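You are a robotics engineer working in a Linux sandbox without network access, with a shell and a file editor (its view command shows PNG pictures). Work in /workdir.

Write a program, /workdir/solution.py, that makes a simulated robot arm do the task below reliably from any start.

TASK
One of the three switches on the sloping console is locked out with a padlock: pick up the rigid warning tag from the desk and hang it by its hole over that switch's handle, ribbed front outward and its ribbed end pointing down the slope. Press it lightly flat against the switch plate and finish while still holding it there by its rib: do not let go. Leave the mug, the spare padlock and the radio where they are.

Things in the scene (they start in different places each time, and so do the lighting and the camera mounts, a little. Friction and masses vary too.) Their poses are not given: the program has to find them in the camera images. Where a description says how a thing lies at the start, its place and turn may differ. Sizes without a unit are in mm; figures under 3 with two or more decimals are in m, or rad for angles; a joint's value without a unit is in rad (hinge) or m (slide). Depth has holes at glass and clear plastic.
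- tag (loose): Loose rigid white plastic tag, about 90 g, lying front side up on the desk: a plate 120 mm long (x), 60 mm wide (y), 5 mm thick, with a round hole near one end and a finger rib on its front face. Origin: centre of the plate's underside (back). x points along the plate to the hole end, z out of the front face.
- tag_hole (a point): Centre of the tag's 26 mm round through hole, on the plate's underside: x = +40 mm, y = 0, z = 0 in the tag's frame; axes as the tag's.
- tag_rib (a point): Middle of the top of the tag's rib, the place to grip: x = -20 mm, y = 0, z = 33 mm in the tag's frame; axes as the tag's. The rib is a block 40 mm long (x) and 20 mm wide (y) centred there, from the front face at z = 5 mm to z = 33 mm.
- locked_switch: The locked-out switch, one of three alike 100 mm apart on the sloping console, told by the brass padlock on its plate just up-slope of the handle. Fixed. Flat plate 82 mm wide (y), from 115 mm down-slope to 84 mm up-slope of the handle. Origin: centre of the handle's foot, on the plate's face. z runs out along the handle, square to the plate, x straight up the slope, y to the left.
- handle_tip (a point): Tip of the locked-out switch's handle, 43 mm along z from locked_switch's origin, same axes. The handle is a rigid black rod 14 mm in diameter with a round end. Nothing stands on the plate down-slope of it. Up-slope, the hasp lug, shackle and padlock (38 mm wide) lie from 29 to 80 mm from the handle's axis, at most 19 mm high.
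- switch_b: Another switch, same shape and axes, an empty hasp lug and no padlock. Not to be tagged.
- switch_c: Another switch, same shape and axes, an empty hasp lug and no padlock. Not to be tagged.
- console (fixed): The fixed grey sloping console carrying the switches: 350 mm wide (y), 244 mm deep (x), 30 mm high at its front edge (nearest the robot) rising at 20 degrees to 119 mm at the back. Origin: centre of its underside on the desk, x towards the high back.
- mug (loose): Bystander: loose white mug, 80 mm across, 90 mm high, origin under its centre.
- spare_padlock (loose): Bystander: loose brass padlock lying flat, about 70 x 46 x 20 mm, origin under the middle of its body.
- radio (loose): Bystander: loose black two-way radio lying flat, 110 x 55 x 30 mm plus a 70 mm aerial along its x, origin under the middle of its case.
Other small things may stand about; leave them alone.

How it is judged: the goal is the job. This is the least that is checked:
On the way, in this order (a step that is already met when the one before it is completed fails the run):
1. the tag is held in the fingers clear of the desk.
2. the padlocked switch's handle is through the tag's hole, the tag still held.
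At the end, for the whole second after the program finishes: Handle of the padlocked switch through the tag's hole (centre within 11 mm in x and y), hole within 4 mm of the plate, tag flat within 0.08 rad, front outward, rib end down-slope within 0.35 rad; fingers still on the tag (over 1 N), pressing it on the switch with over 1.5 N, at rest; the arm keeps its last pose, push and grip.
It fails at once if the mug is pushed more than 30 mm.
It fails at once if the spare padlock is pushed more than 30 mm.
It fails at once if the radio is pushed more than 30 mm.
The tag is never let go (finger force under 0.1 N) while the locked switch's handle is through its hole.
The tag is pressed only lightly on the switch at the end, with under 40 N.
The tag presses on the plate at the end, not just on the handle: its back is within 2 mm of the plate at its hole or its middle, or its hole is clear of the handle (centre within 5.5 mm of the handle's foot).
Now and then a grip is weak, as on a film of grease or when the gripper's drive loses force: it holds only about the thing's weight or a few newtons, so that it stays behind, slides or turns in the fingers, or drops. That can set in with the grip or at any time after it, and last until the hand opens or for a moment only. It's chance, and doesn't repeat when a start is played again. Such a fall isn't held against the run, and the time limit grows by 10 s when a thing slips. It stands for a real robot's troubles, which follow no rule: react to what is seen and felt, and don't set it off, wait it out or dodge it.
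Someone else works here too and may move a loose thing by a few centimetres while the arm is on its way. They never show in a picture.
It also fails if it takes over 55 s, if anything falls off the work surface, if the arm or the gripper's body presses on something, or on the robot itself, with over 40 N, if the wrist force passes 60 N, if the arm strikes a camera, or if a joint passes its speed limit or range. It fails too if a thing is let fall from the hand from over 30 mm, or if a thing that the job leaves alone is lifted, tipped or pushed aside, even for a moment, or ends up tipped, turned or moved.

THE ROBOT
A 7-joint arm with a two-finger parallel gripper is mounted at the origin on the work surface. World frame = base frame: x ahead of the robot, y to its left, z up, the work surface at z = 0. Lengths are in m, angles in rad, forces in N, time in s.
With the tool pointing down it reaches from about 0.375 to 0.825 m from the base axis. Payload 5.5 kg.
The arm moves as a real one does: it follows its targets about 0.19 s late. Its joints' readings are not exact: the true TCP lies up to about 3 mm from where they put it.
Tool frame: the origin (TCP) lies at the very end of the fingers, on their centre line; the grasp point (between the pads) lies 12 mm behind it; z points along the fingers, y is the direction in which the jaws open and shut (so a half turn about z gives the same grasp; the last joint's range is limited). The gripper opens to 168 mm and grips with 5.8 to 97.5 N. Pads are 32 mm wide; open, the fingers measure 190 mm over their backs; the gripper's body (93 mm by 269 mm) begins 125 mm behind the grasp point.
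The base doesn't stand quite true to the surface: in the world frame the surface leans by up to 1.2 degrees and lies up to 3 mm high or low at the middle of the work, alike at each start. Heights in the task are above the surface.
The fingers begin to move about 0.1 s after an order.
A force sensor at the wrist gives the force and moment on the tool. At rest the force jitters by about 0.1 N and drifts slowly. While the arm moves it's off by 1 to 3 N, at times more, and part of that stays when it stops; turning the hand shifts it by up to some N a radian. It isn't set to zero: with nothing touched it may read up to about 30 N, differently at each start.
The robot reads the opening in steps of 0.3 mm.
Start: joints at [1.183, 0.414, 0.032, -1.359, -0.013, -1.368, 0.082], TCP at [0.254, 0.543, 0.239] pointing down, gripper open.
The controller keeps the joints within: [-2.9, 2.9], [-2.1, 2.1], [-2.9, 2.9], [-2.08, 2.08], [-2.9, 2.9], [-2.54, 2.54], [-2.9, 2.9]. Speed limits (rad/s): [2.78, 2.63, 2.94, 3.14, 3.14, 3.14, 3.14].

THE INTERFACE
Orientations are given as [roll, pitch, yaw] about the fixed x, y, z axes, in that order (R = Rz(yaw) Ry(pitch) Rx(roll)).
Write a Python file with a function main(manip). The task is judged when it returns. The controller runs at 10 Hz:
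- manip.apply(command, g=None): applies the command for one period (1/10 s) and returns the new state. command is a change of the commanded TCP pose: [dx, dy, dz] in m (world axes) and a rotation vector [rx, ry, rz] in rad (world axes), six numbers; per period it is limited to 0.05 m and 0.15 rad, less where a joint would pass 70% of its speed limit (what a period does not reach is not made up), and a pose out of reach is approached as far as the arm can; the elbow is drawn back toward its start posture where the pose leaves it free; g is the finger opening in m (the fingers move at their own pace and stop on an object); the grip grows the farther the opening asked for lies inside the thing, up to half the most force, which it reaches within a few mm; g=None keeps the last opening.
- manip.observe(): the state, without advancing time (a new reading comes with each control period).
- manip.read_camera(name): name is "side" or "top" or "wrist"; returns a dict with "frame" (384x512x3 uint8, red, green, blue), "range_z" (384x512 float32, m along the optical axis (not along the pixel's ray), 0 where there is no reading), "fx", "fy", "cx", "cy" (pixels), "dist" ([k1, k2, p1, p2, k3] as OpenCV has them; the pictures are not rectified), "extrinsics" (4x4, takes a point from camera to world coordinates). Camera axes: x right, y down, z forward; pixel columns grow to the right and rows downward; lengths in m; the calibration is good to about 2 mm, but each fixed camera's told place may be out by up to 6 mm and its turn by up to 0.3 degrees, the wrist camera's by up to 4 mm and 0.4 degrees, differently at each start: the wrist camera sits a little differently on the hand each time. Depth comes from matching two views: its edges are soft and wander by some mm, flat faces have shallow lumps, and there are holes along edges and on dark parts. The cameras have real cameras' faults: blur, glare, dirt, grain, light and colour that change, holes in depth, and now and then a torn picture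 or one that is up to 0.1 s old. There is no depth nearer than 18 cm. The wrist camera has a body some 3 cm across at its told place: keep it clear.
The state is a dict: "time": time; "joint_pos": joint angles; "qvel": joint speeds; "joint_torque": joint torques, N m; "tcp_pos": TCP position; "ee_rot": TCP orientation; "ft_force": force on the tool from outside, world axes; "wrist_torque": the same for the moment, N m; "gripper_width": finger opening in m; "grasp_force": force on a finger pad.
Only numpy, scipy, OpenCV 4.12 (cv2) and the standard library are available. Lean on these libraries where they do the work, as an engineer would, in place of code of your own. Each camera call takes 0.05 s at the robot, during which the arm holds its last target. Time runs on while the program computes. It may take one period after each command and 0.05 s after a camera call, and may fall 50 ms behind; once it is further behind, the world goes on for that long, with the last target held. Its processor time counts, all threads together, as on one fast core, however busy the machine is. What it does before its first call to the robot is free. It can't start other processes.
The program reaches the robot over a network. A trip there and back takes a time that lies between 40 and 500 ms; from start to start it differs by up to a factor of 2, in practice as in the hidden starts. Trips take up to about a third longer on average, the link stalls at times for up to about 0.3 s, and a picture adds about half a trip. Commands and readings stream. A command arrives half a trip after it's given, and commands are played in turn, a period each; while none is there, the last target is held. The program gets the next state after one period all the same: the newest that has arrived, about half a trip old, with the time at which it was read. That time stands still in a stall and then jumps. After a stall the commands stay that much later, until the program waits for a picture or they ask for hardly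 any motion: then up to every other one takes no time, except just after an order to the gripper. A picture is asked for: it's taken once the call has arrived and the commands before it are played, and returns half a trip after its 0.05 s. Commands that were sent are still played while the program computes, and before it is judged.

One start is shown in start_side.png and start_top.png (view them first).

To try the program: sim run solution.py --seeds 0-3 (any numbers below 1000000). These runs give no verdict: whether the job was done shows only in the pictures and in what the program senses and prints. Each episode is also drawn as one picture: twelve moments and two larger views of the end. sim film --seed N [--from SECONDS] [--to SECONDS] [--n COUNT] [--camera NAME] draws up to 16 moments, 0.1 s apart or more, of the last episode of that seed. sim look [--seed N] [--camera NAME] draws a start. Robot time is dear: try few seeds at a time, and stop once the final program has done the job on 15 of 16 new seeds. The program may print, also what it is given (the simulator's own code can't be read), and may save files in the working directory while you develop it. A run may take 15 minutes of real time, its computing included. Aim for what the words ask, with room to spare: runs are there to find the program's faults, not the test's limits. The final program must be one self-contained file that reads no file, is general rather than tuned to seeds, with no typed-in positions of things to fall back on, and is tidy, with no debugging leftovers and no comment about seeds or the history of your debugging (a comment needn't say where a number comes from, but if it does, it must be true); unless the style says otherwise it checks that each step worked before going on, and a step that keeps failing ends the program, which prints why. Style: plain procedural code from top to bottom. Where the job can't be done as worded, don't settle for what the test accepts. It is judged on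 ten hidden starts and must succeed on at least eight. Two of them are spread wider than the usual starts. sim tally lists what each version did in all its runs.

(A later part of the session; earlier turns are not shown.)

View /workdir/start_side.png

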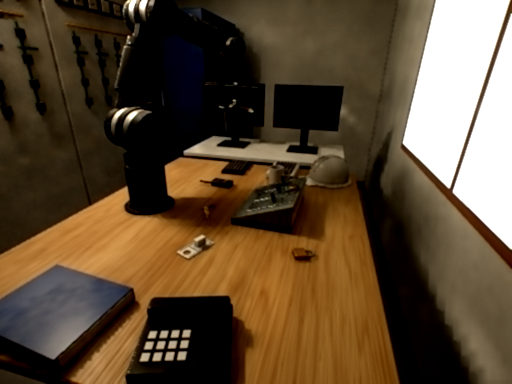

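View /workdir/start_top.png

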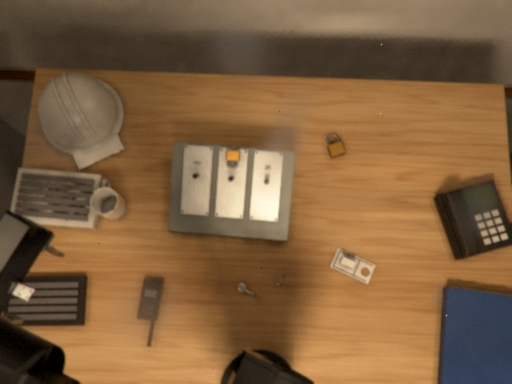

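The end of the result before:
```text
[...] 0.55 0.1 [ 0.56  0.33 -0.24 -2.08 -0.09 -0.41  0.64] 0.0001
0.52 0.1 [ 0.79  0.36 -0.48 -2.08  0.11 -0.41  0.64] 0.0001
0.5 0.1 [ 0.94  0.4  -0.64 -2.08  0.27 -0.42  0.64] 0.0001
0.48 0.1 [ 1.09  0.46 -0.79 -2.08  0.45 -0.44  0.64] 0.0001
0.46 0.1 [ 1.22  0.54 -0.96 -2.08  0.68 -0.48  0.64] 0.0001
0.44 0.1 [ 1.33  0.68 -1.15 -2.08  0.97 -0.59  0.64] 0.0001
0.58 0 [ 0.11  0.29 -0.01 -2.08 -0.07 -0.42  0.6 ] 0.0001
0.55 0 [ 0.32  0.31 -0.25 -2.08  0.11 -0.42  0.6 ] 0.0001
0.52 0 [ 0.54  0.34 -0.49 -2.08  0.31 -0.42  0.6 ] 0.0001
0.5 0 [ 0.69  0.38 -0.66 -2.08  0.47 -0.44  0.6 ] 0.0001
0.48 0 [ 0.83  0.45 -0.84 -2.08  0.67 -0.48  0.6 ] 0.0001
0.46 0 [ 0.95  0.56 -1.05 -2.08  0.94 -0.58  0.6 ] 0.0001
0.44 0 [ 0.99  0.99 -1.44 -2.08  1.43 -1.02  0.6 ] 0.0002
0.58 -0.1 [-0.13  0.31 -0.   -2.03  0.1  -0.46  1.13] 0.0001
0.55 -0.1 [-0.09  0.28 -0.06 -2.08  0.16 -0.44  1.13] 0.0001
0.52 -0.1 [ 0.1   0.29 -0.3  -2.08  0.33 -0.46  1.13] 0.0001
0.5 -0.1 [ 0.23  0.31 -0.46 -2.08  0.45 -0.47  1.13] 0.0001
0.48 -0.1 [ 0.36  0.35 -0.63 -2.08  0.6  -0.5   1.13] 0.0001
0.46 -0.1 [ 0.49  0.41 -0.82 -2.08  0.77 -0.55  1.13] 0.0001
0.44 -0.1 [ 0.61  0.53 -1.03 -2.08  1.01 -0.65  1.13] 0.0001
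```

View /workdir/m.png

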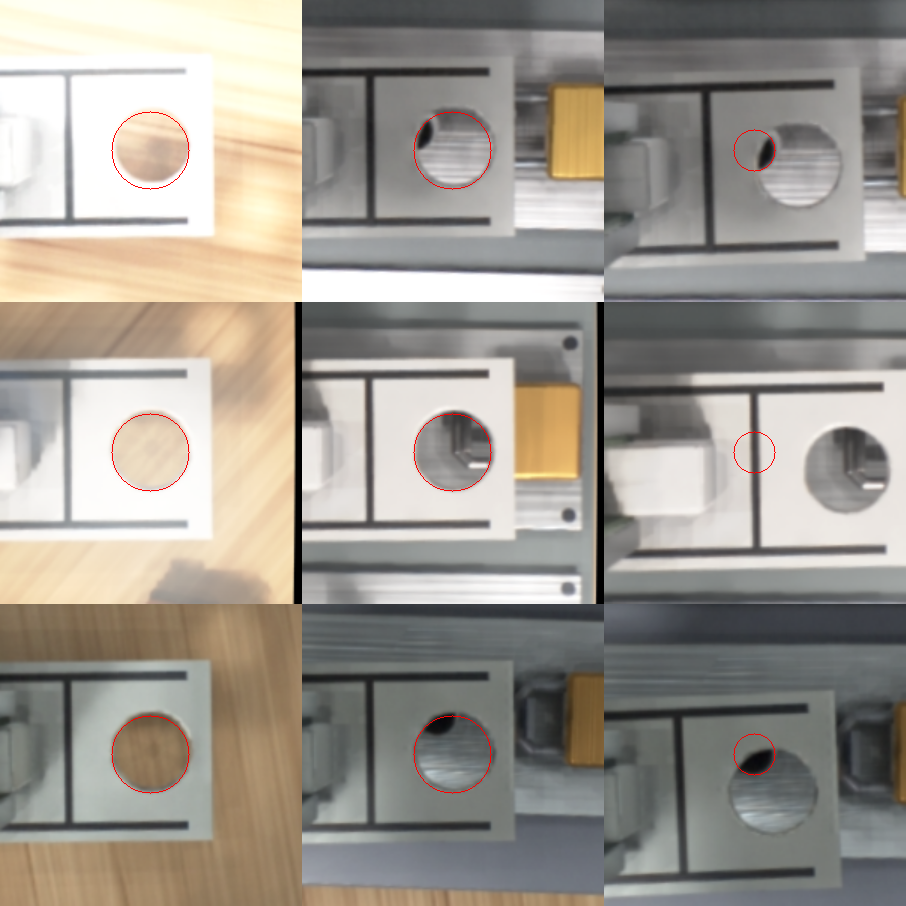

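```bash
cd /workdir; cat > control.py <<'E'


# ---------------------------------------------------------------- the arm
# `arm` is a dict: the robot interface, its newest state, the commanded hand frame, and
# where the wrist camera sits on the hand.

PERIOD = 0.1
TRAVEL_HEIGHT = 0.18        # the console with its handles and padlock stands about 0.135 high
MAX_WRIST_TURN = 2.72       # hand's turn from the arm's bearing; the last joint stops at 2.9
STIFFNESS = 8000.0          # N/m, of the arm against a hard surface
BUMP_FORCE = 8.0


def hand_frame(state):
    frame = np.eye(4)
    frame[:3, :3] = Rotation.from_euler("xyz", state["ee_rot"]).as_matrix() @ np.diag([1, -1, -1])
    frame[:3, 3] = state["tcp_pos"]
    return frame


def to_polar(hand):
    """[radius, bearing, height, lean about x, lean about y, turn from the bearing].

    Straight lines in these coordinates keep clear of the base and of the last joint's stops.
    """
    x, y, z = hand[:3, 3]
    lean = np.cross(Z_AXIS, hand[:3, 2]) / np.sinc(tilt_of(hand) / np.pi)
    bearing = np.arctan2(y, x)
    upright = Rotation.from_rotvec([0, 0, -bearing]) * Rotation.from_rotvec(-lean)
    return np.array([np.hypot(x, y), bearing, z, lean[0], lean[1],
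                     turn_of(upright.as_matrix() @ hand[:3, :3])])


def from_polar(polar):
    radius, bearing, z, lean_x, lean_y, turn = polar
    hand = offset(radius * np.cos(bearing), radius * np.sin(bearing), z, bearing + turn)
    hand[:3, :3] = Rotation.from_rotvec([lean_x, lean_y, 0]).as_matrix() @ hand[:3, :3]
    return hand


def command(arm, hand, opening=None):
    """Command the hand frame for one period."""
    shift = hand[:3, 3] - arm["hand"][:3, 3]
    turn = Rotation.from_matrix(hand[:3, :3] @ arm["hand"][:3, :3].T).as_rotvec()
    arm["state"] = arm["manip"].apply(np.concatenate([shift, turn]), opening)
    arm["hand"] = hand
    return arm["state"]


def move(arm, goal, speed=0.3, opening=None, stop=None):
    """Move smoothly to the goal frame; False if `stop(state)` ended the move early."""
    start = to_polar(arm["hand"])
    change = to_polar(goal) - start
    length = np.linalg.norm([change[0], change[1] * (start[0] + change[0] / 2), change[2]])
    angle = max(np.linalg.norm([change[3], change[4], change[1] + change[5]]), 0.7 * abs(change[5]))
    ramp = 4
    cruise = max(1, int(np.ceil(max(length / speed, angle / 1.2) / PERIOD)))
    progress = np.cumsum(np.convolve(np.ones(cruise), np.ones(ramp))) / (cruise * ramp)
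    for share in progress:
        state = command(arm, from_polar(start + share * change), opening)
        if stop and stop(state):
            return False
    return True


def settle(arm, periods=3, opening=None):
    """Hold for some periods, then until the arm reads as standing still."""
    for count in range(periods + 15):
        state = command(arm, arm["hand"], opening)
        if count >= periods - 1 and np.abs(state["qvel"][[1, 3, 5]]).max() < 0.05:
            break


def look(arm):
    """A wrist picture taken at rest, and the hand frame it was taken from."""
    for _ in range(4):
        command(arm, arm["hand"])
    shot = arm["manip"].read_camera("wrist")
    arm["state"] = arm["manip"].observe()
    hand = shot["extrinsics"] @ inv(arm["camera_mount"])
    # What the controller could not follow is not made up, so a larger gap is written off.
    gap = inv(arm["hand"]) @ hand
    if np.linalg.norm(gap[:3, 3]) > 0.003 or Rotation.from_matrix(gap[:3, :3]).magnitude() > 0.01:
        settle(arm, 6)
        shot = arm["manip"].read_camera("wrist")
        arm["state"] = arm["manip"].observe()
        hand = arm["hand"] = shot["extrinsics"] @ inv(arm["camera_mount"])
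    return shot, hand


def raised(hand, height):
    """The hand frame lifted straight up to at least the given height."""
    return offset(z=max(0.0, height - hand[2, 3])) @ hand


def travel(arm, goal, opening=None, stop=None):
    """Go up, across above everything on the desk, and down to the goal."""
    if np.linalg.norm((goal - arm["hand"])[:2, 3]) < 0.05 and goal[2, 3] >= arm["hand"][2, 3]:
        return move(arm, goal, opening=opening, stop=stop)
    route = [raised(arm["hand"], TRAVEL_HEIGHT), raised(goal, TRAVEL_HEIGHT), goal]
    return all(move(arm, point, speed, opening, stop) for point, speed in zip(route, (0.25, 0.35, 0.2))
               if not np.allclose(point, arm["hand"], atol=1e-3))


def push_force(arm, zero):
    """Force with which the hand pushes along its fingers, given the sensor's reading when free."""
    return (arm["state"]["ft_force"] - zero) @ arm["hand"][:3, 2]


def creep(arm, zero, distance):
    """Advance slowly along the fingers until they meet something; False if they don't."""
    step = 0.0003
    for _ in range(int(distance / step)):
        if push_force(arm, zero) > 3.0:
            return True
        command(arm, arm["hand"] @ offset(z=-step))
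    return False


def is_empty(state):
    return state["gripper_width"] < RIB_WIDTH - 0.004
E
cat > exp.py <<'E'

def main(manip):
    state=manip.observe(); arm=dict(manip=manip,state=state,hand=hand_frame(state))
    arm["camera_mount"]=inv(arm["hand"])@manip.read_camera("wrist")["extrinsics"]
    top=manip.read_camera('top'); desk,row=find_desk_and_console(point_cloud(top)); slot=find_locked_slot(top,row); tag=spot_tag(top,desk)
    def show(zero,n):
        for i in range(n):
            s=command(arm,arm['hand']); L(zero)
    def L(zero):
        s=arm['state']; print(round(s['time'],2),(to_local(ref,arm['hand'][:3,3])*1000).round(1),(to_local(ref,s['tcp_pos'])*1000).round(1),((s['ft_force']-zero)@ref[:3,:3]).round(1),round(s['grasp_force'],1))
    travel(arm,tag@offset(RIB_X,0,.1),.09); tag=find_lying_tag(*look(arm),tag,.06)
    move(arm,tag@offset(RIB_X,0,.048)); tag=find_lying_tag(*look(arm),tag,.03); zero=arm['state']['ft_force']; ref=tag@offset(RIB_X,0,.005)
    move(arm,tag@offset(RIB_X,0,.012),.05,.04); L(zero)
    while push_force(arm,zero)<3 and to_local(ref,arm['hand'][:3,3])[2]>-.01: command(arm,arm['hand']@offset(z=-.0003)); L(zero)
    show(zero,8)
    move(arm,arm['hand']@offset(z=.0015)); show(zero,6); command(arm,arm['hand'],0.0); show(zero,8)
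    travel(arm,row@offset(-.06,slot*.1,.072))
    for i in range(2):
        shot,hand=look(arm); tag=find_held_tag(shot,hand); row=find_switch_row(shot,hand,tag,row); sw=row@offset(0,slot*.1)
        print('inhand',(inv(hand)@tag)[:3,3],'hole',(inv(sw)@tag@offset(HOLE_X))[:3,3]); goal=sw@offset(-HOLE_X)@inv(tag)@hand
        if i==0: move(arm,goal@offset(z=.055),.05)
    zero=arm['state']['ft_force']; ref=goal
    move(arm,goal@offset(z=.004),.03); L(zero)
    while push_force(arm,zero)<3 and to_local(ref,arm['hand'][:3,3])[2]>-.01: command(arm,arm['hand']@offset(z=-.0003)); L(zero)
    show(zero,12)
    shot=manip.read_camera('wrist'); hand=shot['extrinsics']@inv(arm['camera_mount']); tag=find_held_tag(shot,hand); row=find_switch_row(shot,hand,tag,row); sw=row@offset(0,slot*.1)
    print('inhand',(inv(hand)@tag)[:3,3],'hole',(inv(sw)@tag@offset(HOLE_X))[:3,3],tilt_of(inv(sw)@tag)); show(zero,3)
E
cat vision.py control.py exp.py > probe2.py; sim run probe2.py --seeds 0-1
```

```text
seed 0: stopped at 23.91 s: the force at the wrist passed 60 N (23.91 s, 0.61 s of it while the program computed)
  peaks (forces smoothed over 0.04 s; joint_speed as a share of its limit): {'wrist_N': 61.53, 'joint_speed': 0.65}
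  printed:
    7.66 [0. 0. 7.] [-0.3 -0.  17.5] [0.1 0.1 0. ] 0.0
    7.76 [0.  0.  6.7] [-0.3 -0.1 13.4] [-0.2  0.1  0.1] 0.0
    7.87 [ 0.  -0.   6.4] [-0.3 -0.1 10.3] [0.1 0.4 0.3] 0.0
    7.96 [ 0.  -0.   6.1] [-0.3 -0.   8.6] [ 0.2  0.1 -0. ] 0.0
    8.06 [ 0.  -0.   5.8] [-0.3  0.   7.7] [-0.   0.4  0. ] 0.0
    8.17 [ 0.  -0.   5.5] [-0.3 -0.1  6.7] [0.1 0.1 0.3] 0.0
    8.26 [ 0.  -0.   5.2] [-0.3 -0.3  6. ] [0.2 0.5 0.4] 0.0
    8.36 [ 0.  -0.   4.9] [-0.3 -0.6  5.2] [0.6 0.2 0.4] 0.0
    8.47 [ 0.  -0.   4.6] [-0.3 -0.9  4.4] [ 0.3 -0.   0.1] 0.0
    8.57 [ 0.  -0.   4.3] [-0.3 -0.8  4.2] [0.1 0.3 0.1] 0.0
    8.66 [ 0. -0.  4.] [-0.3 -0.4  4.6] [ 0.5  0.2 -0.1] 0.0
    8.76 [ 0.  -0.   3.7] [-0.3 -0.1  4.9] [-0.1  0.4  0.2] 0.0
    8.86 [ 0.  -0.   3.4] [-0.3  0.1  4.9] [0.2 0.2 0.1] 0.0
    8.96 [ 0.  -0.   3.1] [-0.3  0.1  4.7] [0.3 0.3 0.3] 0.0
    9.06 [ 0.  -0.   2.8] [-0.3  0.1  4.4] [ 0.3 -0.   0.1] 0.0
    9.15 [ 0.  -0.   2.5] [-0.3  0.1  4.1] [0.3 0.2 0.2] 0.0
    9.27 [ 0.  -0.   2.2] [-0.3  0.1  3.8] [0.2 0.3 0.5] 0.0
    9.37 [ 0.  -0.   1.9] [-0.3  0.1  3.5] [0.2 0.4 0.1] 0.0
    9.45 [ 0.  -0.   1.6] [-0.3  0.1  3.3] [0.2 0.2 0.2] 0.0
    9.57 [ 0.  -0.   1.3] [-0.3  0.1  2.9] [0.3 0.3 0.3] 0.0
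    9.67 [ 0. -0.  1.] [-0.3  0.1  2.6] [ 0.6 -0.   0.2] 0.0
    9.77 [ 0.  -0.   0.7] [-0.3  0.1  2.3] [ 0.4 -0.   0.3] 0.0
    9.86 [ 0.  -0.   0.4] [-0.3  0.1  2. ] [ 0.4 -0.1  0.2] 0.0
    9.97 [ 0.  -0.   0.1] [-0.3  0.1  1.7] [ 0.6 -0.   0.1] 0.0
    10.07 [ 0.  -0.  -0.2] [-0.3  0.1  1.4] [0.5 0.2 0.4] 0.0
    10.16 [ 0.  -0.  -0.5] [-0.3  0.1  1.1] [0.  0.2 0.4] 0.0
    10.26 [ 0.  -0.  -0.8] [-0.3  0.1  0.8] [0.3 0.  0.3] 0.0
    10.36 [ 0.  -0.  -1.1] [-0.3  0.1  0.5] [0.5 0.4 0.5] 0.0
    10.47 [ 0.  -0.  -1.4] [-0.3  0.1  0.2] [-0.1  0.4  0.4] 0.0
    10.57 [ 0.  -0.  -1.7] [-0.3  0.1 -0.1] [0.4 0.1 0.3] 0.0
    10.67 [ 0. -0. -2.] [-0.3  0.1 -0.3] [-0.8 -0.1  7.6] 3.7
    10.76 [ 0. -0. -2.] [-0.3  0.1 -0.3] [-0.8 -1.4  9. ] 4.4
    10.86 [ 0. -0. -2.] [-0.3  0.1 -0.4] [-1.6 -2.1 14. ] 6.8
    10.96 [ 0. -0. -2.] [-0.3  0.1 -0.4] [-2.1 -3.  17.6] 8.7
    11.07 [ 0. -0. -2.] [-0.3  0.1 -0.4] [-2.4 -3.4 18.9] 9.4
    11.16 [ 0. -0. -2.] [-0.3  0.1 -0.4] [-2.2 -3.7 19.3] 9.5
    11.26 [ 0. -0. -2.] [-0.3  0.1 -0.4] [-2.1 -3.6 19.4] 9.5
    11.36 [ 0. -0. -2.] [-0.3  0.1 -0.4] [-2.3 -3.7 19.4] 9.6
    11.47 [ 0. -0. -2.] [-0.3  0.1 -0.4] [-2.3 -3.7 19.4] 9.6
    11.97 [ 0.  -0.  -0.5] [-0.3  0.1 -0.3] [-1.  -1.6  8. ] 3.9
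    12.06 [ 0.  -0.  -0.5] [-0.3  0.1 -0.3] [-0.3 -0.3  3. ] 1.4
    12.17 [ 0.  -0.  -0.5] [-0.3  0.1 -0.2] [0.2 0.2 0.2] 0.0
    12.26 [ 0.  -0.  -0.5] [-0.3  0.2 -0.2] [-0.   0.4  0.3] 0.0
    12.37 [ 0.  -0.  -0.5] [-0.3  0.2 -0.1] [0.  0.4 0.2] 0.0
    12.46 [ 0.  -0.  -0.5] [-0.3  0.2 -0. ] [ 0.  -0.   0.2] 0.0
    12.66 [ 0.  -0.  -0.5] [-0.3  0.2 -0. ] [-0.2  0.5  0.6] 0.0
    12.75 [ 0.  -0.  -0.5] [-0.3  0.2  0. ] [0.1 0.1 0.4] 0.0
    12.87 [ 0.  -0.  -0.5] [-0.3  0.2  0. ] [0.1 0.2 0.2] 0.0
    12.96 [ 0.  -0.  -0.5] [-0.3  0.2  0.1] [0.1 0.6 0.2] 48.7
    13.06 [ 0.  -0.  -0.5] [-0.3  0.2  0.1] [0.2 0.6 0.5] 48.7
    13.17 [ 0.  -0.  -0.5] [-0.3  0.2  0.1] [-0.   0.7  0.9] 48.7
    13.27 [ 0.  -0.  -0.5] [-0.3  0.1  0. ] [0.1 0.7 0.8] 48.7
    13.36 [ 0.  -0.  -0.5] [-0.3  0.1  0.1] [0.1 0.6 0.8] 48.7
    inhand [ 0.02010759  0.00155236 -0.00510115] hole [ 0.00881178 -0.00805039  0.06271178]
    inhand [ 0.02035439  0.00144745 -0.00516127] hole [8.86472416e-05 1.65426003e-05 5.51434253e-02]
    21.92 [-0.  0.  4.] [-0.1 -0.1 10.6] [-0.  -0.3  0.4] 48.7
    22.02 [-0.   0.   3.7] [-0.1 -0.2  7.9] [-0.2 -0.3 -0.4] 48.7
    22.12 [-0.   0.   3.4] [-0.2 -0.3  5.8] [-0.2 -0.6 -0.3] 48.7
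    22.23 [-0.   0.   3.1] [-0.1 -0.2  4.6] [-0.3 -0.3 -0.4] 48.7
    22.32 [-0.   0.   2.8] [-0.1 -0.2  4.1] [-0.2 -0.1 -0.1] 48.7
    22.42 [-0.   0.   2.5] [-0.   0.   3.8] [-0.2 -0.3 -0.2] 48.7
    22.52 [-0.   0.   2.2] [-0.   0.1  3.4] [-0.2 -0.2 -0.3] 48.7
    22.62 [-0.   0.   1.9] [-0.1  0.1  3. ] [-0.1 -0.5 -0.2] 48.7
    22.72 [-0.   0.   1.6] [-0.1  0.   2.7] [-0.1 -0.5 -0.2] 48.7
    22.82 [-0.   0.   1.3] [-0.1 -0.   2.4] [-0.2  0.2 -0.4] 48.7
    22.93 [-0.  0.  1.] [-0.1 -0.1  2.1] [-0.  -0.1 -0. ] 48.7
    23.02 [-0.   0.   0.7] [-0.1 -0.1  1.8] [-0.2 -0.3 -0. ] 48.7
    23.12 [-0.   0.   0.4] [-0.1 -0.1  1.5] [-0.1 -0.5  0.3] 48.7
    23.22 [-0.   0.   0.1] [-0.1 -0.1  1.2] [-0.3 -0.3 -0.1] 48.7
    23.32 [-0.   0.  -0.2] [-0.1 -0.1  0.9] [-0.4 -0.3 -0.1] 48.7
    23.42 [-0.   0.  -0.5] [-0.1 -0.1  0.6] [-0.3 -0.3 -0.1] 48.7
    23.52 [-0.   0.  -0.8] [-0.1 -0.1  0.3] [-0.2 -0.2 -0.1] 48.7
    23.62 [-0.   0.  -1.1] [-0.1 -0.1 -0. ] [-0.3 -0.5 -0.1] 48.7
    23.73 [-0.   0.  -1.4] [-0.1 -0.1 -0.3] [-1.5  1.  24.3] 48.7
seed 1: stopped at 11.94 s: the force at the wrist passed 60 N (11.94 s, 0.5 s of it while the program computed)
  peaks (forces smoothed over 0.04 s; joint_speed as a share of its limit): {'wrist_N': 60.59, 'joint_speed': 0.2}
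  printed:
    8.36 [-0.  0.  7.] [ 0.2  0.3 14.7] [-0.1 -0.3 -0. ] 0.0
    8.46 [0.  0.  6.7] [ 0.1  0.4 11.4] [ 0.  0. -0.] 0.0
    8.56 [0.  0.  6.4] [0.1 0.4 9.1] [-0.1 -0.   0. ] 0.0
    8.66 [0.  0.  6.1] [0.2 0.3 8. ] [-0.2  0.1  0.1] 0.0
    8.76 [0.  0.  5.8] [0.3 0.1 7.5] [0.2 0.  0.4] 0.0
    8.86 [0.  0.  5.5] [0.3 0.1 7.1] [-0.1 -0.1  0.3] 0.0
    8.96 [0.  0.  5.2] [0.3 0.1 6.8] [-0.2  0.2  0.2] 0.0
    9.06 [0.  0.  4.9] [0.3 0.2 6.4] [ 0.  -0.   0.2] 0.0
    9.16 [0.  0.  4.6] [0.2 0.2 6.1] [ 0.1 -0.1  0.5] 0.0
    9.26 [0.  0.  4.3] [0.2 0.2 5.8] [0.1 0.1 0.5] 0.0
    9.36 [0. 0. 4.] [0.2 0.2 5.5] [-0.  -0.1  0.3] 0.0
    9.46 [0.  0.  3.7] [0.3 0.2 5.3] [ 0.1 -0.   0. ] 0.0
    9.56 [0.  0.  3.4] [0.2 0.1 5. ] [ 0.3 -0.   0.5] 0.0
    9.66 [0.  0.  3.1] [0.2 0.2 4.6] [-0.1 -0.1  0.6] 0.0
    9.76 [0.  0.  2.8] [0.2 0.3 4.2] [0.  0.  0.5] 0.0
    9.86 [0.  0.  2.5] [0.2 0.3 3.8] [-0.   0.1  0.4] 0.0
    9.96 [0.  0.  2.2] [0.2 0.3 3.6] [-0.2 -0.   0.4] 0.0
    10.06 [0.  0.  1.9] [0.2 0.2 3.3] [-0.   0.   0.3] 0.0
    10.16 [0.  0.  1.6] [0.2 0.2 3. ] [ 0.  -0.3  0.4] 0.0
    10.26 [0.  0.  1.3] [0.2 0.2 2.7] [ 0.2 -0.   0.2] 0.0
    10.36 [0. 0. 1.] [0.2 0.2 2.4] [ 0.1 -0.   0.4] 0.0
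    10.46 [0.  0.  0.7] [0.2 0.2 2.1] [0.2 0.1 0.3] 0.0
    10.56 [0.  0.  0.4] [0.2 0.2 1.8] [ 0.2 -0.1  0.2] 0.0
    10.66 [0.  0.  0.1] [0.2 0.2 1.5] [0.2 0.1 0.5] 0.0
    10.76 [ 0.   0.  -0.2] [0.2 0.2 1.2] [ 0.  -0.   0.1] 0.0
    10.86 [ 0.   0.  -0.5] [0.2 0.2 0.9] [0.4 0.  0.4] 0.0
    10.96 [ 0.   0.  -0.8] [0.2 0.2 0.6] [0.5 0.2 0.5] 0.0
    11.06 [ 0.   0.  -1.1] [0.2 0.2 0.3] [0.2 0.  0.2] 0.0
    11.16 [ 0.   0.  -1.4] [0.2 0.2 0.1] [0.4 1.4 6.5] 3.3
    11.26 [ 0.   0.  -1.4] [0.2 0.2 0.1] [-0.7  4.4 12.4] 6.1
    11.36 [ 0.   0.  -1.4] [0.2 0.2 0. ] [-0.6  6.2 21.1] 10.4
    11.46 [ 0.   0.  -1.4] [0.2 0.2 0. ] [-1.6  9.3 27.5] 13.6
    11.56 [ 0.   0.  -1.4] [0.2 0.1 0. ] [-1.9 11.4 34.8] 17.4
    11.66 [ 0.   0.  -1.4] [ 0.2  0.1 -0. ] [-2.7 14.3 41. ] 20.3
    11.76 [ 0.   0.  -1.4] [ 0.2  0.1 -0. ] [-2.9 16.3 48.1] 24.0
    11.86 [ 0.   0.  -1.4] [ 0.2  0.1 -0. ] [-4.  19.1 53.3] 26.6
seed 0 drawn, picture: /workdir/pics/film_7_0.png
seed 1 drawn, picture: /workdir/pics/film_7_1.png
2 run
```

```bash
cd /workdir; cat > exp.py <<'E'

def main(manip):
    state=manip.observe(); arm=dict(manip=manip,state=state,hand=hand_frame(state))
    arm["camera_mount"]=inv(arm["hand"])@manip.read_camera("wrist")["extrinsics"]
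    top=manip.read_camera('top'); desk,row=find_desk_and_console(point_cloud(top)); slot=find_locked_slot(top,row); tag=spot_tag(top,desk)
    def run(name,n,dz=0,g=None):
        o=[]
        for i in range(n):
            f=push_force(arm,zero)
            s=command(arm,arm['hand']@offset(z=(dz if f<32 else .0002)),g)
            o.append('%.2f/%.2f/%.1f'%(to_local(ref,arm['hand'][:3,3])[2]*1e3,to_local(ref,s['tcp_pos'])[2]*1e3,push_force(arm,zero)))
        print(name,round(s['time'],1),'grip %.1f w %.4f'%(s['grasp_force'],s['gripper_width']),s['joint_pos'][2:4].round(3),' '.join(o))
    travel(arm,tag@offset(RIB_X,0,.1),.09); tag=find_lying_tag(*look(arm),tag,.06)
    move(arm,tag@offset(RIB_X,0,.048)); tag=find_lying_tag(*look(arm),tag,.03); zero=arm['state']['ft_force']; ref=tag@offset(RIB_X,0,.005)
    move(arm,tag@offset(RIB_X,0,.014),.05,.04); settle(arm,4); run('close',10,0,0.)
    for g in(.017,.018,.019,.0195): run('g%.4f'%g,6,0,g)
    run('close',3,0,0.)
    travel(arm,row@offset(-.06,slot*.1,.08))
    for i in range(2):
        shot,hand=look(arm); tag=find_held_tag(shot,hand); row=find_switch_row(shot,hand,tag,row); sw=row@offset(0,slot*.1)
        print('inhand',(inv(hand)@tag)[:3,3],'hole',(inv(sw)@tag@offset(HOLE_X))[:3,3]); goal=sw@offset(-HOLE_X)@inv(tag)@hand
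        if i==0: move(arm,goal@offset(z=.055),.05)
    zero=arm['state']['ft_force']; ref=goal
    move(arm,goal@offset(z=.003),.03); run('wait',10,0,.0195)
    run('in',22,-.0002); run('hold',25); run('firm',20,0,0.); run('up',1,.0001); run('hold',12);run('down',1,-.0001); run('hold',12);run('down',1,-.0001); run('hold',20)
    shot=manip.read_camera('wrist'); hand=shot['extrinsics']@inv(arm['camera_mount']); tag=find_held_tag(shot,hand); row=find_switch_row(shot,hand,tag,row); sw=row@offset(0,slot*.1)
    print('inhand',(inv(hand)@tag)[:3,3],'hole',(inv(sw)@tag@offset(HOLE_X))[:3,3],tilt_of(inv(sw)@tag))
E
cat vision.py control.py exp.py > probe2.py; sim run probe2.py --seeds 0-1
```

```text
seed 0: stopped at 33.06 s: the program stopped with an error, or used up its computing time (33.06 s, 0.61 s of it while the program computed)
  peaks (forces smoothed over 0.04 s; joint_speed as a share of its limit): {'wrist_N': 39.23, 'joint_speed': 0.66}
  printed:
    Traceback (most recent call last):
      File "/workdir/probe2.py", line 511, in main
        shot=manip.read_camera('wrist'); hand=shot['extrinsics']@inv(arm['camera_mount']); tag=find_held_tag(shot,hand); row=find_switch_row(shot,hand,tag,row); sw=row@offset(0,slot*.1)
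                                                                                                                             ~~~~~~~~~~~~~~~^^^^^^^^^^^^^^^^^^^
      File "/workdir/probe2.py", line 362, in find_switch_row
        x, y, z = to_local(tag, points).T
                  ~~~~~~~~^^^^^^^^^^^^^
      File "/workdir/probe2.py", line 48, in to_local
        return (points - frame[:3, 3]) @ frame[:3, :3]
                         ~~~~~^^^^^^^
    TypeError: 'NoneType' object is not subscriptable
    close 9.0 grip 48.7 w 0.0200 [-0.064 -1.498] 9.00/8.85/-0.1 9.00/8.01/0.1 9.00/7.42/-0.1 9.00/7.74/-0.0 9.00/8.64/-0.8 9.00/9.21/-1.1 9.00/9.41/-1.2 9.00/9.44/-1.1 9.00/9.45/-1.2 9.00/9.47/-1.0
    g0.0170 9.6 grip 48.7 w 0.0200 [-0.048 -1.503] 9.00/9.49/-1.1 9.00/9.51/-1.0 9.00/9.51/-0.9 9.00/9.52/-1.2 9.00/9.51/-1.2 9.00/9.52/-1.0
    g0.0180 10.2 grip 48.7 w 0.0200 [-0.035 -1.507] 9.00/9.51/-1.1 9.00/9.53/-0.9 9.00/9.53/-1.2 9.00/9.52/-1.3 9.00/9.52/-0.9 9.00/9.52/-1.0
    g0.0190 10.8 grip 37.1 w 0.0200 [-0.024 -1.511] 9.00/9.53/-1.1 9.00/9.53/-1.0 9.00/9.52/-0.9 9.00/9.52/-1.2 9.00/9.52/-1.0 9.00/9.53/-1.1
    g0.0195 11.4 grip 18.5 w 0.0200 [-0.016 -1.513] 9.00/9.53/-1.0 9.00/9.53/-1.2 9.00/9.53/-1.1 9.00/9.52/-1.0 9.00/9.53/-1.0 9.00/9.51/-1.1
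    close 11.7 grip 48.8 w 0.0200 [-0.012 -1.514] 9.00/9.52/-1.1 9.00/9.52/-0.9 9.00/9.52/-0.9
    inhand [ 0.02004153  0.00143884 -0.01294555] hole [ 0.00918183 -0.00810051  0.06252511]
    inhand [ 0.01995621  0.00138982 -0.01300564] hole [-0.00034574 -0.00027871  0.05517702]
    wait 21.2 grip 18.5 w 0.0200 [-0.747 -2.074] 3.00/6.78/-0.0 3.00/4.74/-0.2 3.00/3.64/-0.3 3.00/3.21/-0.2 3.00/3.14/-0.1 3.00/3.12/0.3 3.00/3.11/0.0 3.00/3.10/0.1 3.00/3.07/-0.1 3.00/2.97/0.1
    in 23.4 grip 18.5 w 0.0200 [-0.741 -2.074] 2.80/2.92/0.1 2.60/2.92/0.4 2.40/2.92/0.2 2.20/2.87/0.0 2.00/2.68/-0.0 1.80/2.45/0.2 1.60/2.25/0.1 1.40/2.09/0.2 1.20/1.88/0.1 1.00/1.72/0.4 0.80/1.51/-0.1 0.60/1.29/0.2 0.40/1.11/-0.1 0.20/0.91/0.1 0.00/0.71/0.1 -0.20/0.49/-0.1 -0.40/0.33/0.1 -0.60/0.11/0.1 -0.80/-0.09/0.0 -1.00/-0.24/20.5 -1.20/-0.26/31.5 -1.40/-0.32/40.1
    hold 25.9 grip 18.6 w 0.0200 [-0.747 -2.073] -1.20/-0.40/38.8 -1.00/-0.58/39.5 -0.80/-0.80/39.0 -0.60/-0.85/37.8 -0.40/-0.85/38.2 -0.20/-0.85/38.2 0.00/-0.86/38.3 0.20/-0.85/38.2 0.40/-0.85/38.3 0.60/-0.85/38.1 0.80/-0.85/38.2 1.00/-0.85/38.5 1.20/-0.83/28.3 1.20/-0.81/9.7 1.20/-0.78/1.2 1.20/-0.52/-0.2 1.20/-0.10/-0.2 1.20/0.16/-0.1 1.20/0.28/0.1 1.20/0.45/-0.1 1.20/0.71/0.1 1.20/0.95/0.1 1.20/1.10/0.5 1.20/1.14/0.3 1.20/1.16/0.1
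    firm 27.9 grip 48.7 w 0.0200 [-0.747 -2.073] 1.20/1.17/0.4 1.20/1.18/0.2 1.20/1.18/0.2 1.20/1.19/0.1 1.20/1.19/0.3 1.20/1.19/0.4 1.20/1.19/0.3 1.20/1.20/0.3 1.20/1.19/0.4 1.20/1.20/0.2 1.20/1.20/0.2 1.20/1.19/0.3 1.20/1.20/0.4 1.20/1.19/0.1 1.20/1.19/0.4 1.20/1.19/0.2 1.20/1.19/0.2 1.20/1.19/0.2 1.20/1.20/0.3 1.20/1.20/0.2
    up 28.0 grip 48.7 w 0.0200 [-0.747 -2.073] 1.30/1.20/0.3
    hold 29.2 grip 48.7 w 0.0200 [-0.747 -2.073] 1.30/1.19/0.2 1.30/1.20/0.1 1.30/1.19/0.2 1.30/1.19/0.6 1.30/1.19/0.6 1.30/1.19/0.6 1.30/1.30/0.0 1.30/1.29/0.0 1.30/1.35/0.1 1.30/1.40/0.3 1.30/1.42/0.1 1.30/1.41/0.3
    down 29.4 grip 48.7 w 0.0200 [-0.747 -2.073] 1.20/1.41/0.3
    hold 30.6 grip 48.7 w 0.0200 [-0.747 -2.073] 1.20/1.41/-0.0 1.20/1.42/0.0 1.20/1.41/-0.1 1.20/1.41/0.1 1.20/1.41/-0.1 1.20/1.41/-0.0 1.20/1.42/0.0 1.20/1.41/0.2 1.20/1.41/0.2 1.20/1.41/0.1 1.20/1.41/0.1 1.20/1.44/-0.1
    down 30.6 grip 48.7 w 0.0200 [-0.747 -2.072] 1.10/1.48/0.1
    hold 32.6 grip 48.7 w 0.0200 [-0.747 -2.072] 1.10/1.47/0.3 1.10/1.47/0.2 1.10/1.48/0.2 1.10/1.48/0.1 1.10/1.48/0.1 1.10/1.47/0.1 1.10/1.48/0.1 1.10/1.47/0.1 1.10/1.47/0.3 1.10/1.46/0.0 1.10/1.46/0.2 1.10/1.46/0.1 1.10/1.46/0.3 1.10/1.43/0.1 1.10/1.30/0.4 1.10/1.23/0.0 1.10/1.21/0.0 1.10/1.20/-0.0 1.10/1.21/0.1 1.10/1.21/0.2
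seed 1: stopped at 16.73 s: the program stopped with an error, or used up its computing time (16.73 s, 0.47 s of it while the program computed)
  peaks (forces smoothed over 0.04 s; joint_speed as a share of its limit): {'wrist_N': 29.36, 'joint_speed': 0.31}
  printed:
    Traceback (most recent call last):
      File "/workdir/probe2.py", line 505, in main
        shot,hand=look(arm); tag=find_held_tag(shot,hand); row=find_switch_row(shot,hand,tag,row); sw=row@offset(0,slot*.1)
                                                               ~~~~~~~~~~~~~~~^^^^^^^^^^^^^^^^^^^
      File "/workdir/probe2.py", line 362, in find_switch_row
        x, y, z = to_local(tag, points).T
                  ~~~~~~~~^^^^^^^^^^^^^
      File "/workdir/probe2.py", line 48, in to_local
        return (points - frame[:3, 3]) @ frame[:3, :3]
                         ~~~~~^^^^^^^
    TypeError: 'NoneType' object is not subscriptable
    close 9.6 grip 48.3 w 0.0200 [-0.02  -1.535] 9.00/9.40/-0.2 9.00/9.08/0.3 9.00/8.79/-0.1 9.00/8.65/13.9 9.00/8.62/28.9 9.00/8.62/26.3 9.00/8.63/24.5 9.00/8.63/23.8 9.00/8.64/23.1 9.00/8.64/22.2
    g0.0170 10.2 grip 48.3 w 0.0200 [-0.013 -1.537] 9.00/8.62/21.8 9.00/8.62/21.2 9.00/8.65/20.6 9.00/8.65/19.9 9.00/8.63/20.5 9.00/8.65/19.8
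    g0.0180 10.8 grip 48.3 w 0.0200 [-0.008 -1.539] 9.00/8.64/19.8 9.00/8.63/20.5 9.00/8.65/20.7 9.00/8.63/21.3 9.00/8.64/21.1 9.00/8.64/19.4
    g0.0190 11.4 grip 5.1 w 0.0200 [-0.003 -1.542] 9.00/8.64/19.6 9.00/8.63/20.9 9.00/8.64/20.4 9.00/8.64/19.6 9.00/8.30/1.2 9.00/7.89/0.4
    g0.0195 12.0 grip 5.1 w 0.0200 [ 0.    -1.543] 9.00/7.87/-0.6 9.00/8.32/-0.4 9.00/8.94/-0.8 9.00/9.33/-0.5 9.00/9.46/-0.6 9.00/9.48/-0.5
    close 12.3 grip 5.1 w 0.0200 [ 0.002 -1.544] 9.00/9.49/-0.7 9.00/9.51/-0.7 9.00/9.52/-0.5
seed 0 drawn, picture: /workdir/pics/film_9_0.png
seed 1 drawn, picture: /workdir/pics/film_9_1.png
2 run
```

```bash
cd /workdir; sim film --seed 1 --from 11 --to 16.7 --n 12 --camera wrist; cat > t5.py <<'E'
exec(open('vision.py').read()+open('control.py').read())
import pickle,glob
for f in sorted(glob.glob('data/q_*')):
    d=pickle.load(open(f,'rb'))
    for k in ['sw14','tag12']:
        c=d[k]; L=to_local(hand_frame(c['s']),point_cloud(c)); o=[]
        for sg in(1,-1):
            m=(L[:,2]>-.02)&(L[:,1]*sg>.06); q=L[m]; pad=q[(q[:,2]>.005)&(q[:,2]<.02)&(abs(q[:,0])<.01)]; fr=q[(q[:,2]>.005)&(q[:,2]<.03)&(abs(q[:,1])>.088)]
            tip=q[(abs(q[:,0])<.01)]
            o+=[np.median(pad[:,1]),np.percentile(fr[:,0],70) if len(fr) else 0,np.percentile(tip[:,2],5)]
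        print(k,(np.array(o)*1e3).round(1))
E
python3 t5.py
```

View /workdir/pics/film_9_0.png

```text
picture: /workdir/pics/part_0_1.png
sw14 [ 84.6  12.9   8.4 -83.   13.    6.8]
tag12 [ 83.5  13.3   7.  -83.6  13.1   7.5]
sw14 [ 84.4  13.1   6.6 -83.1  12.    5.2]
tag12 [ 84.3  13.2   6.1 -83.1  11.6   4.9]
sw14 [ 86.4  13.6   8.5 -80.2  12.6   8.2]
tag12 [ 87.3  13.3   8.7 -79.3  12.9   8.2]
```

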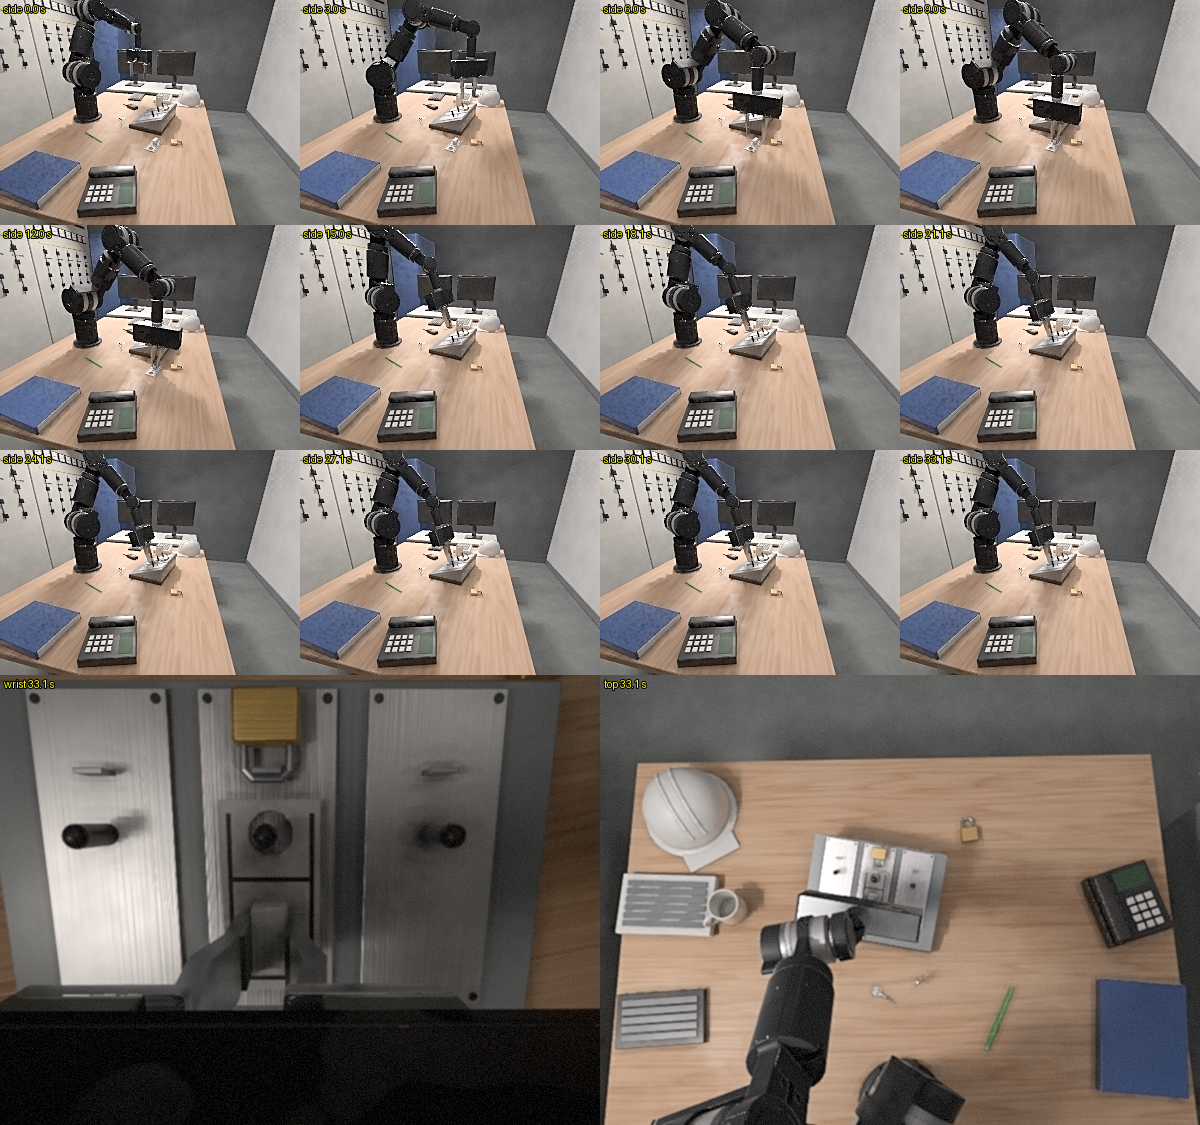

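View /workdir/pics/part_0_1.png

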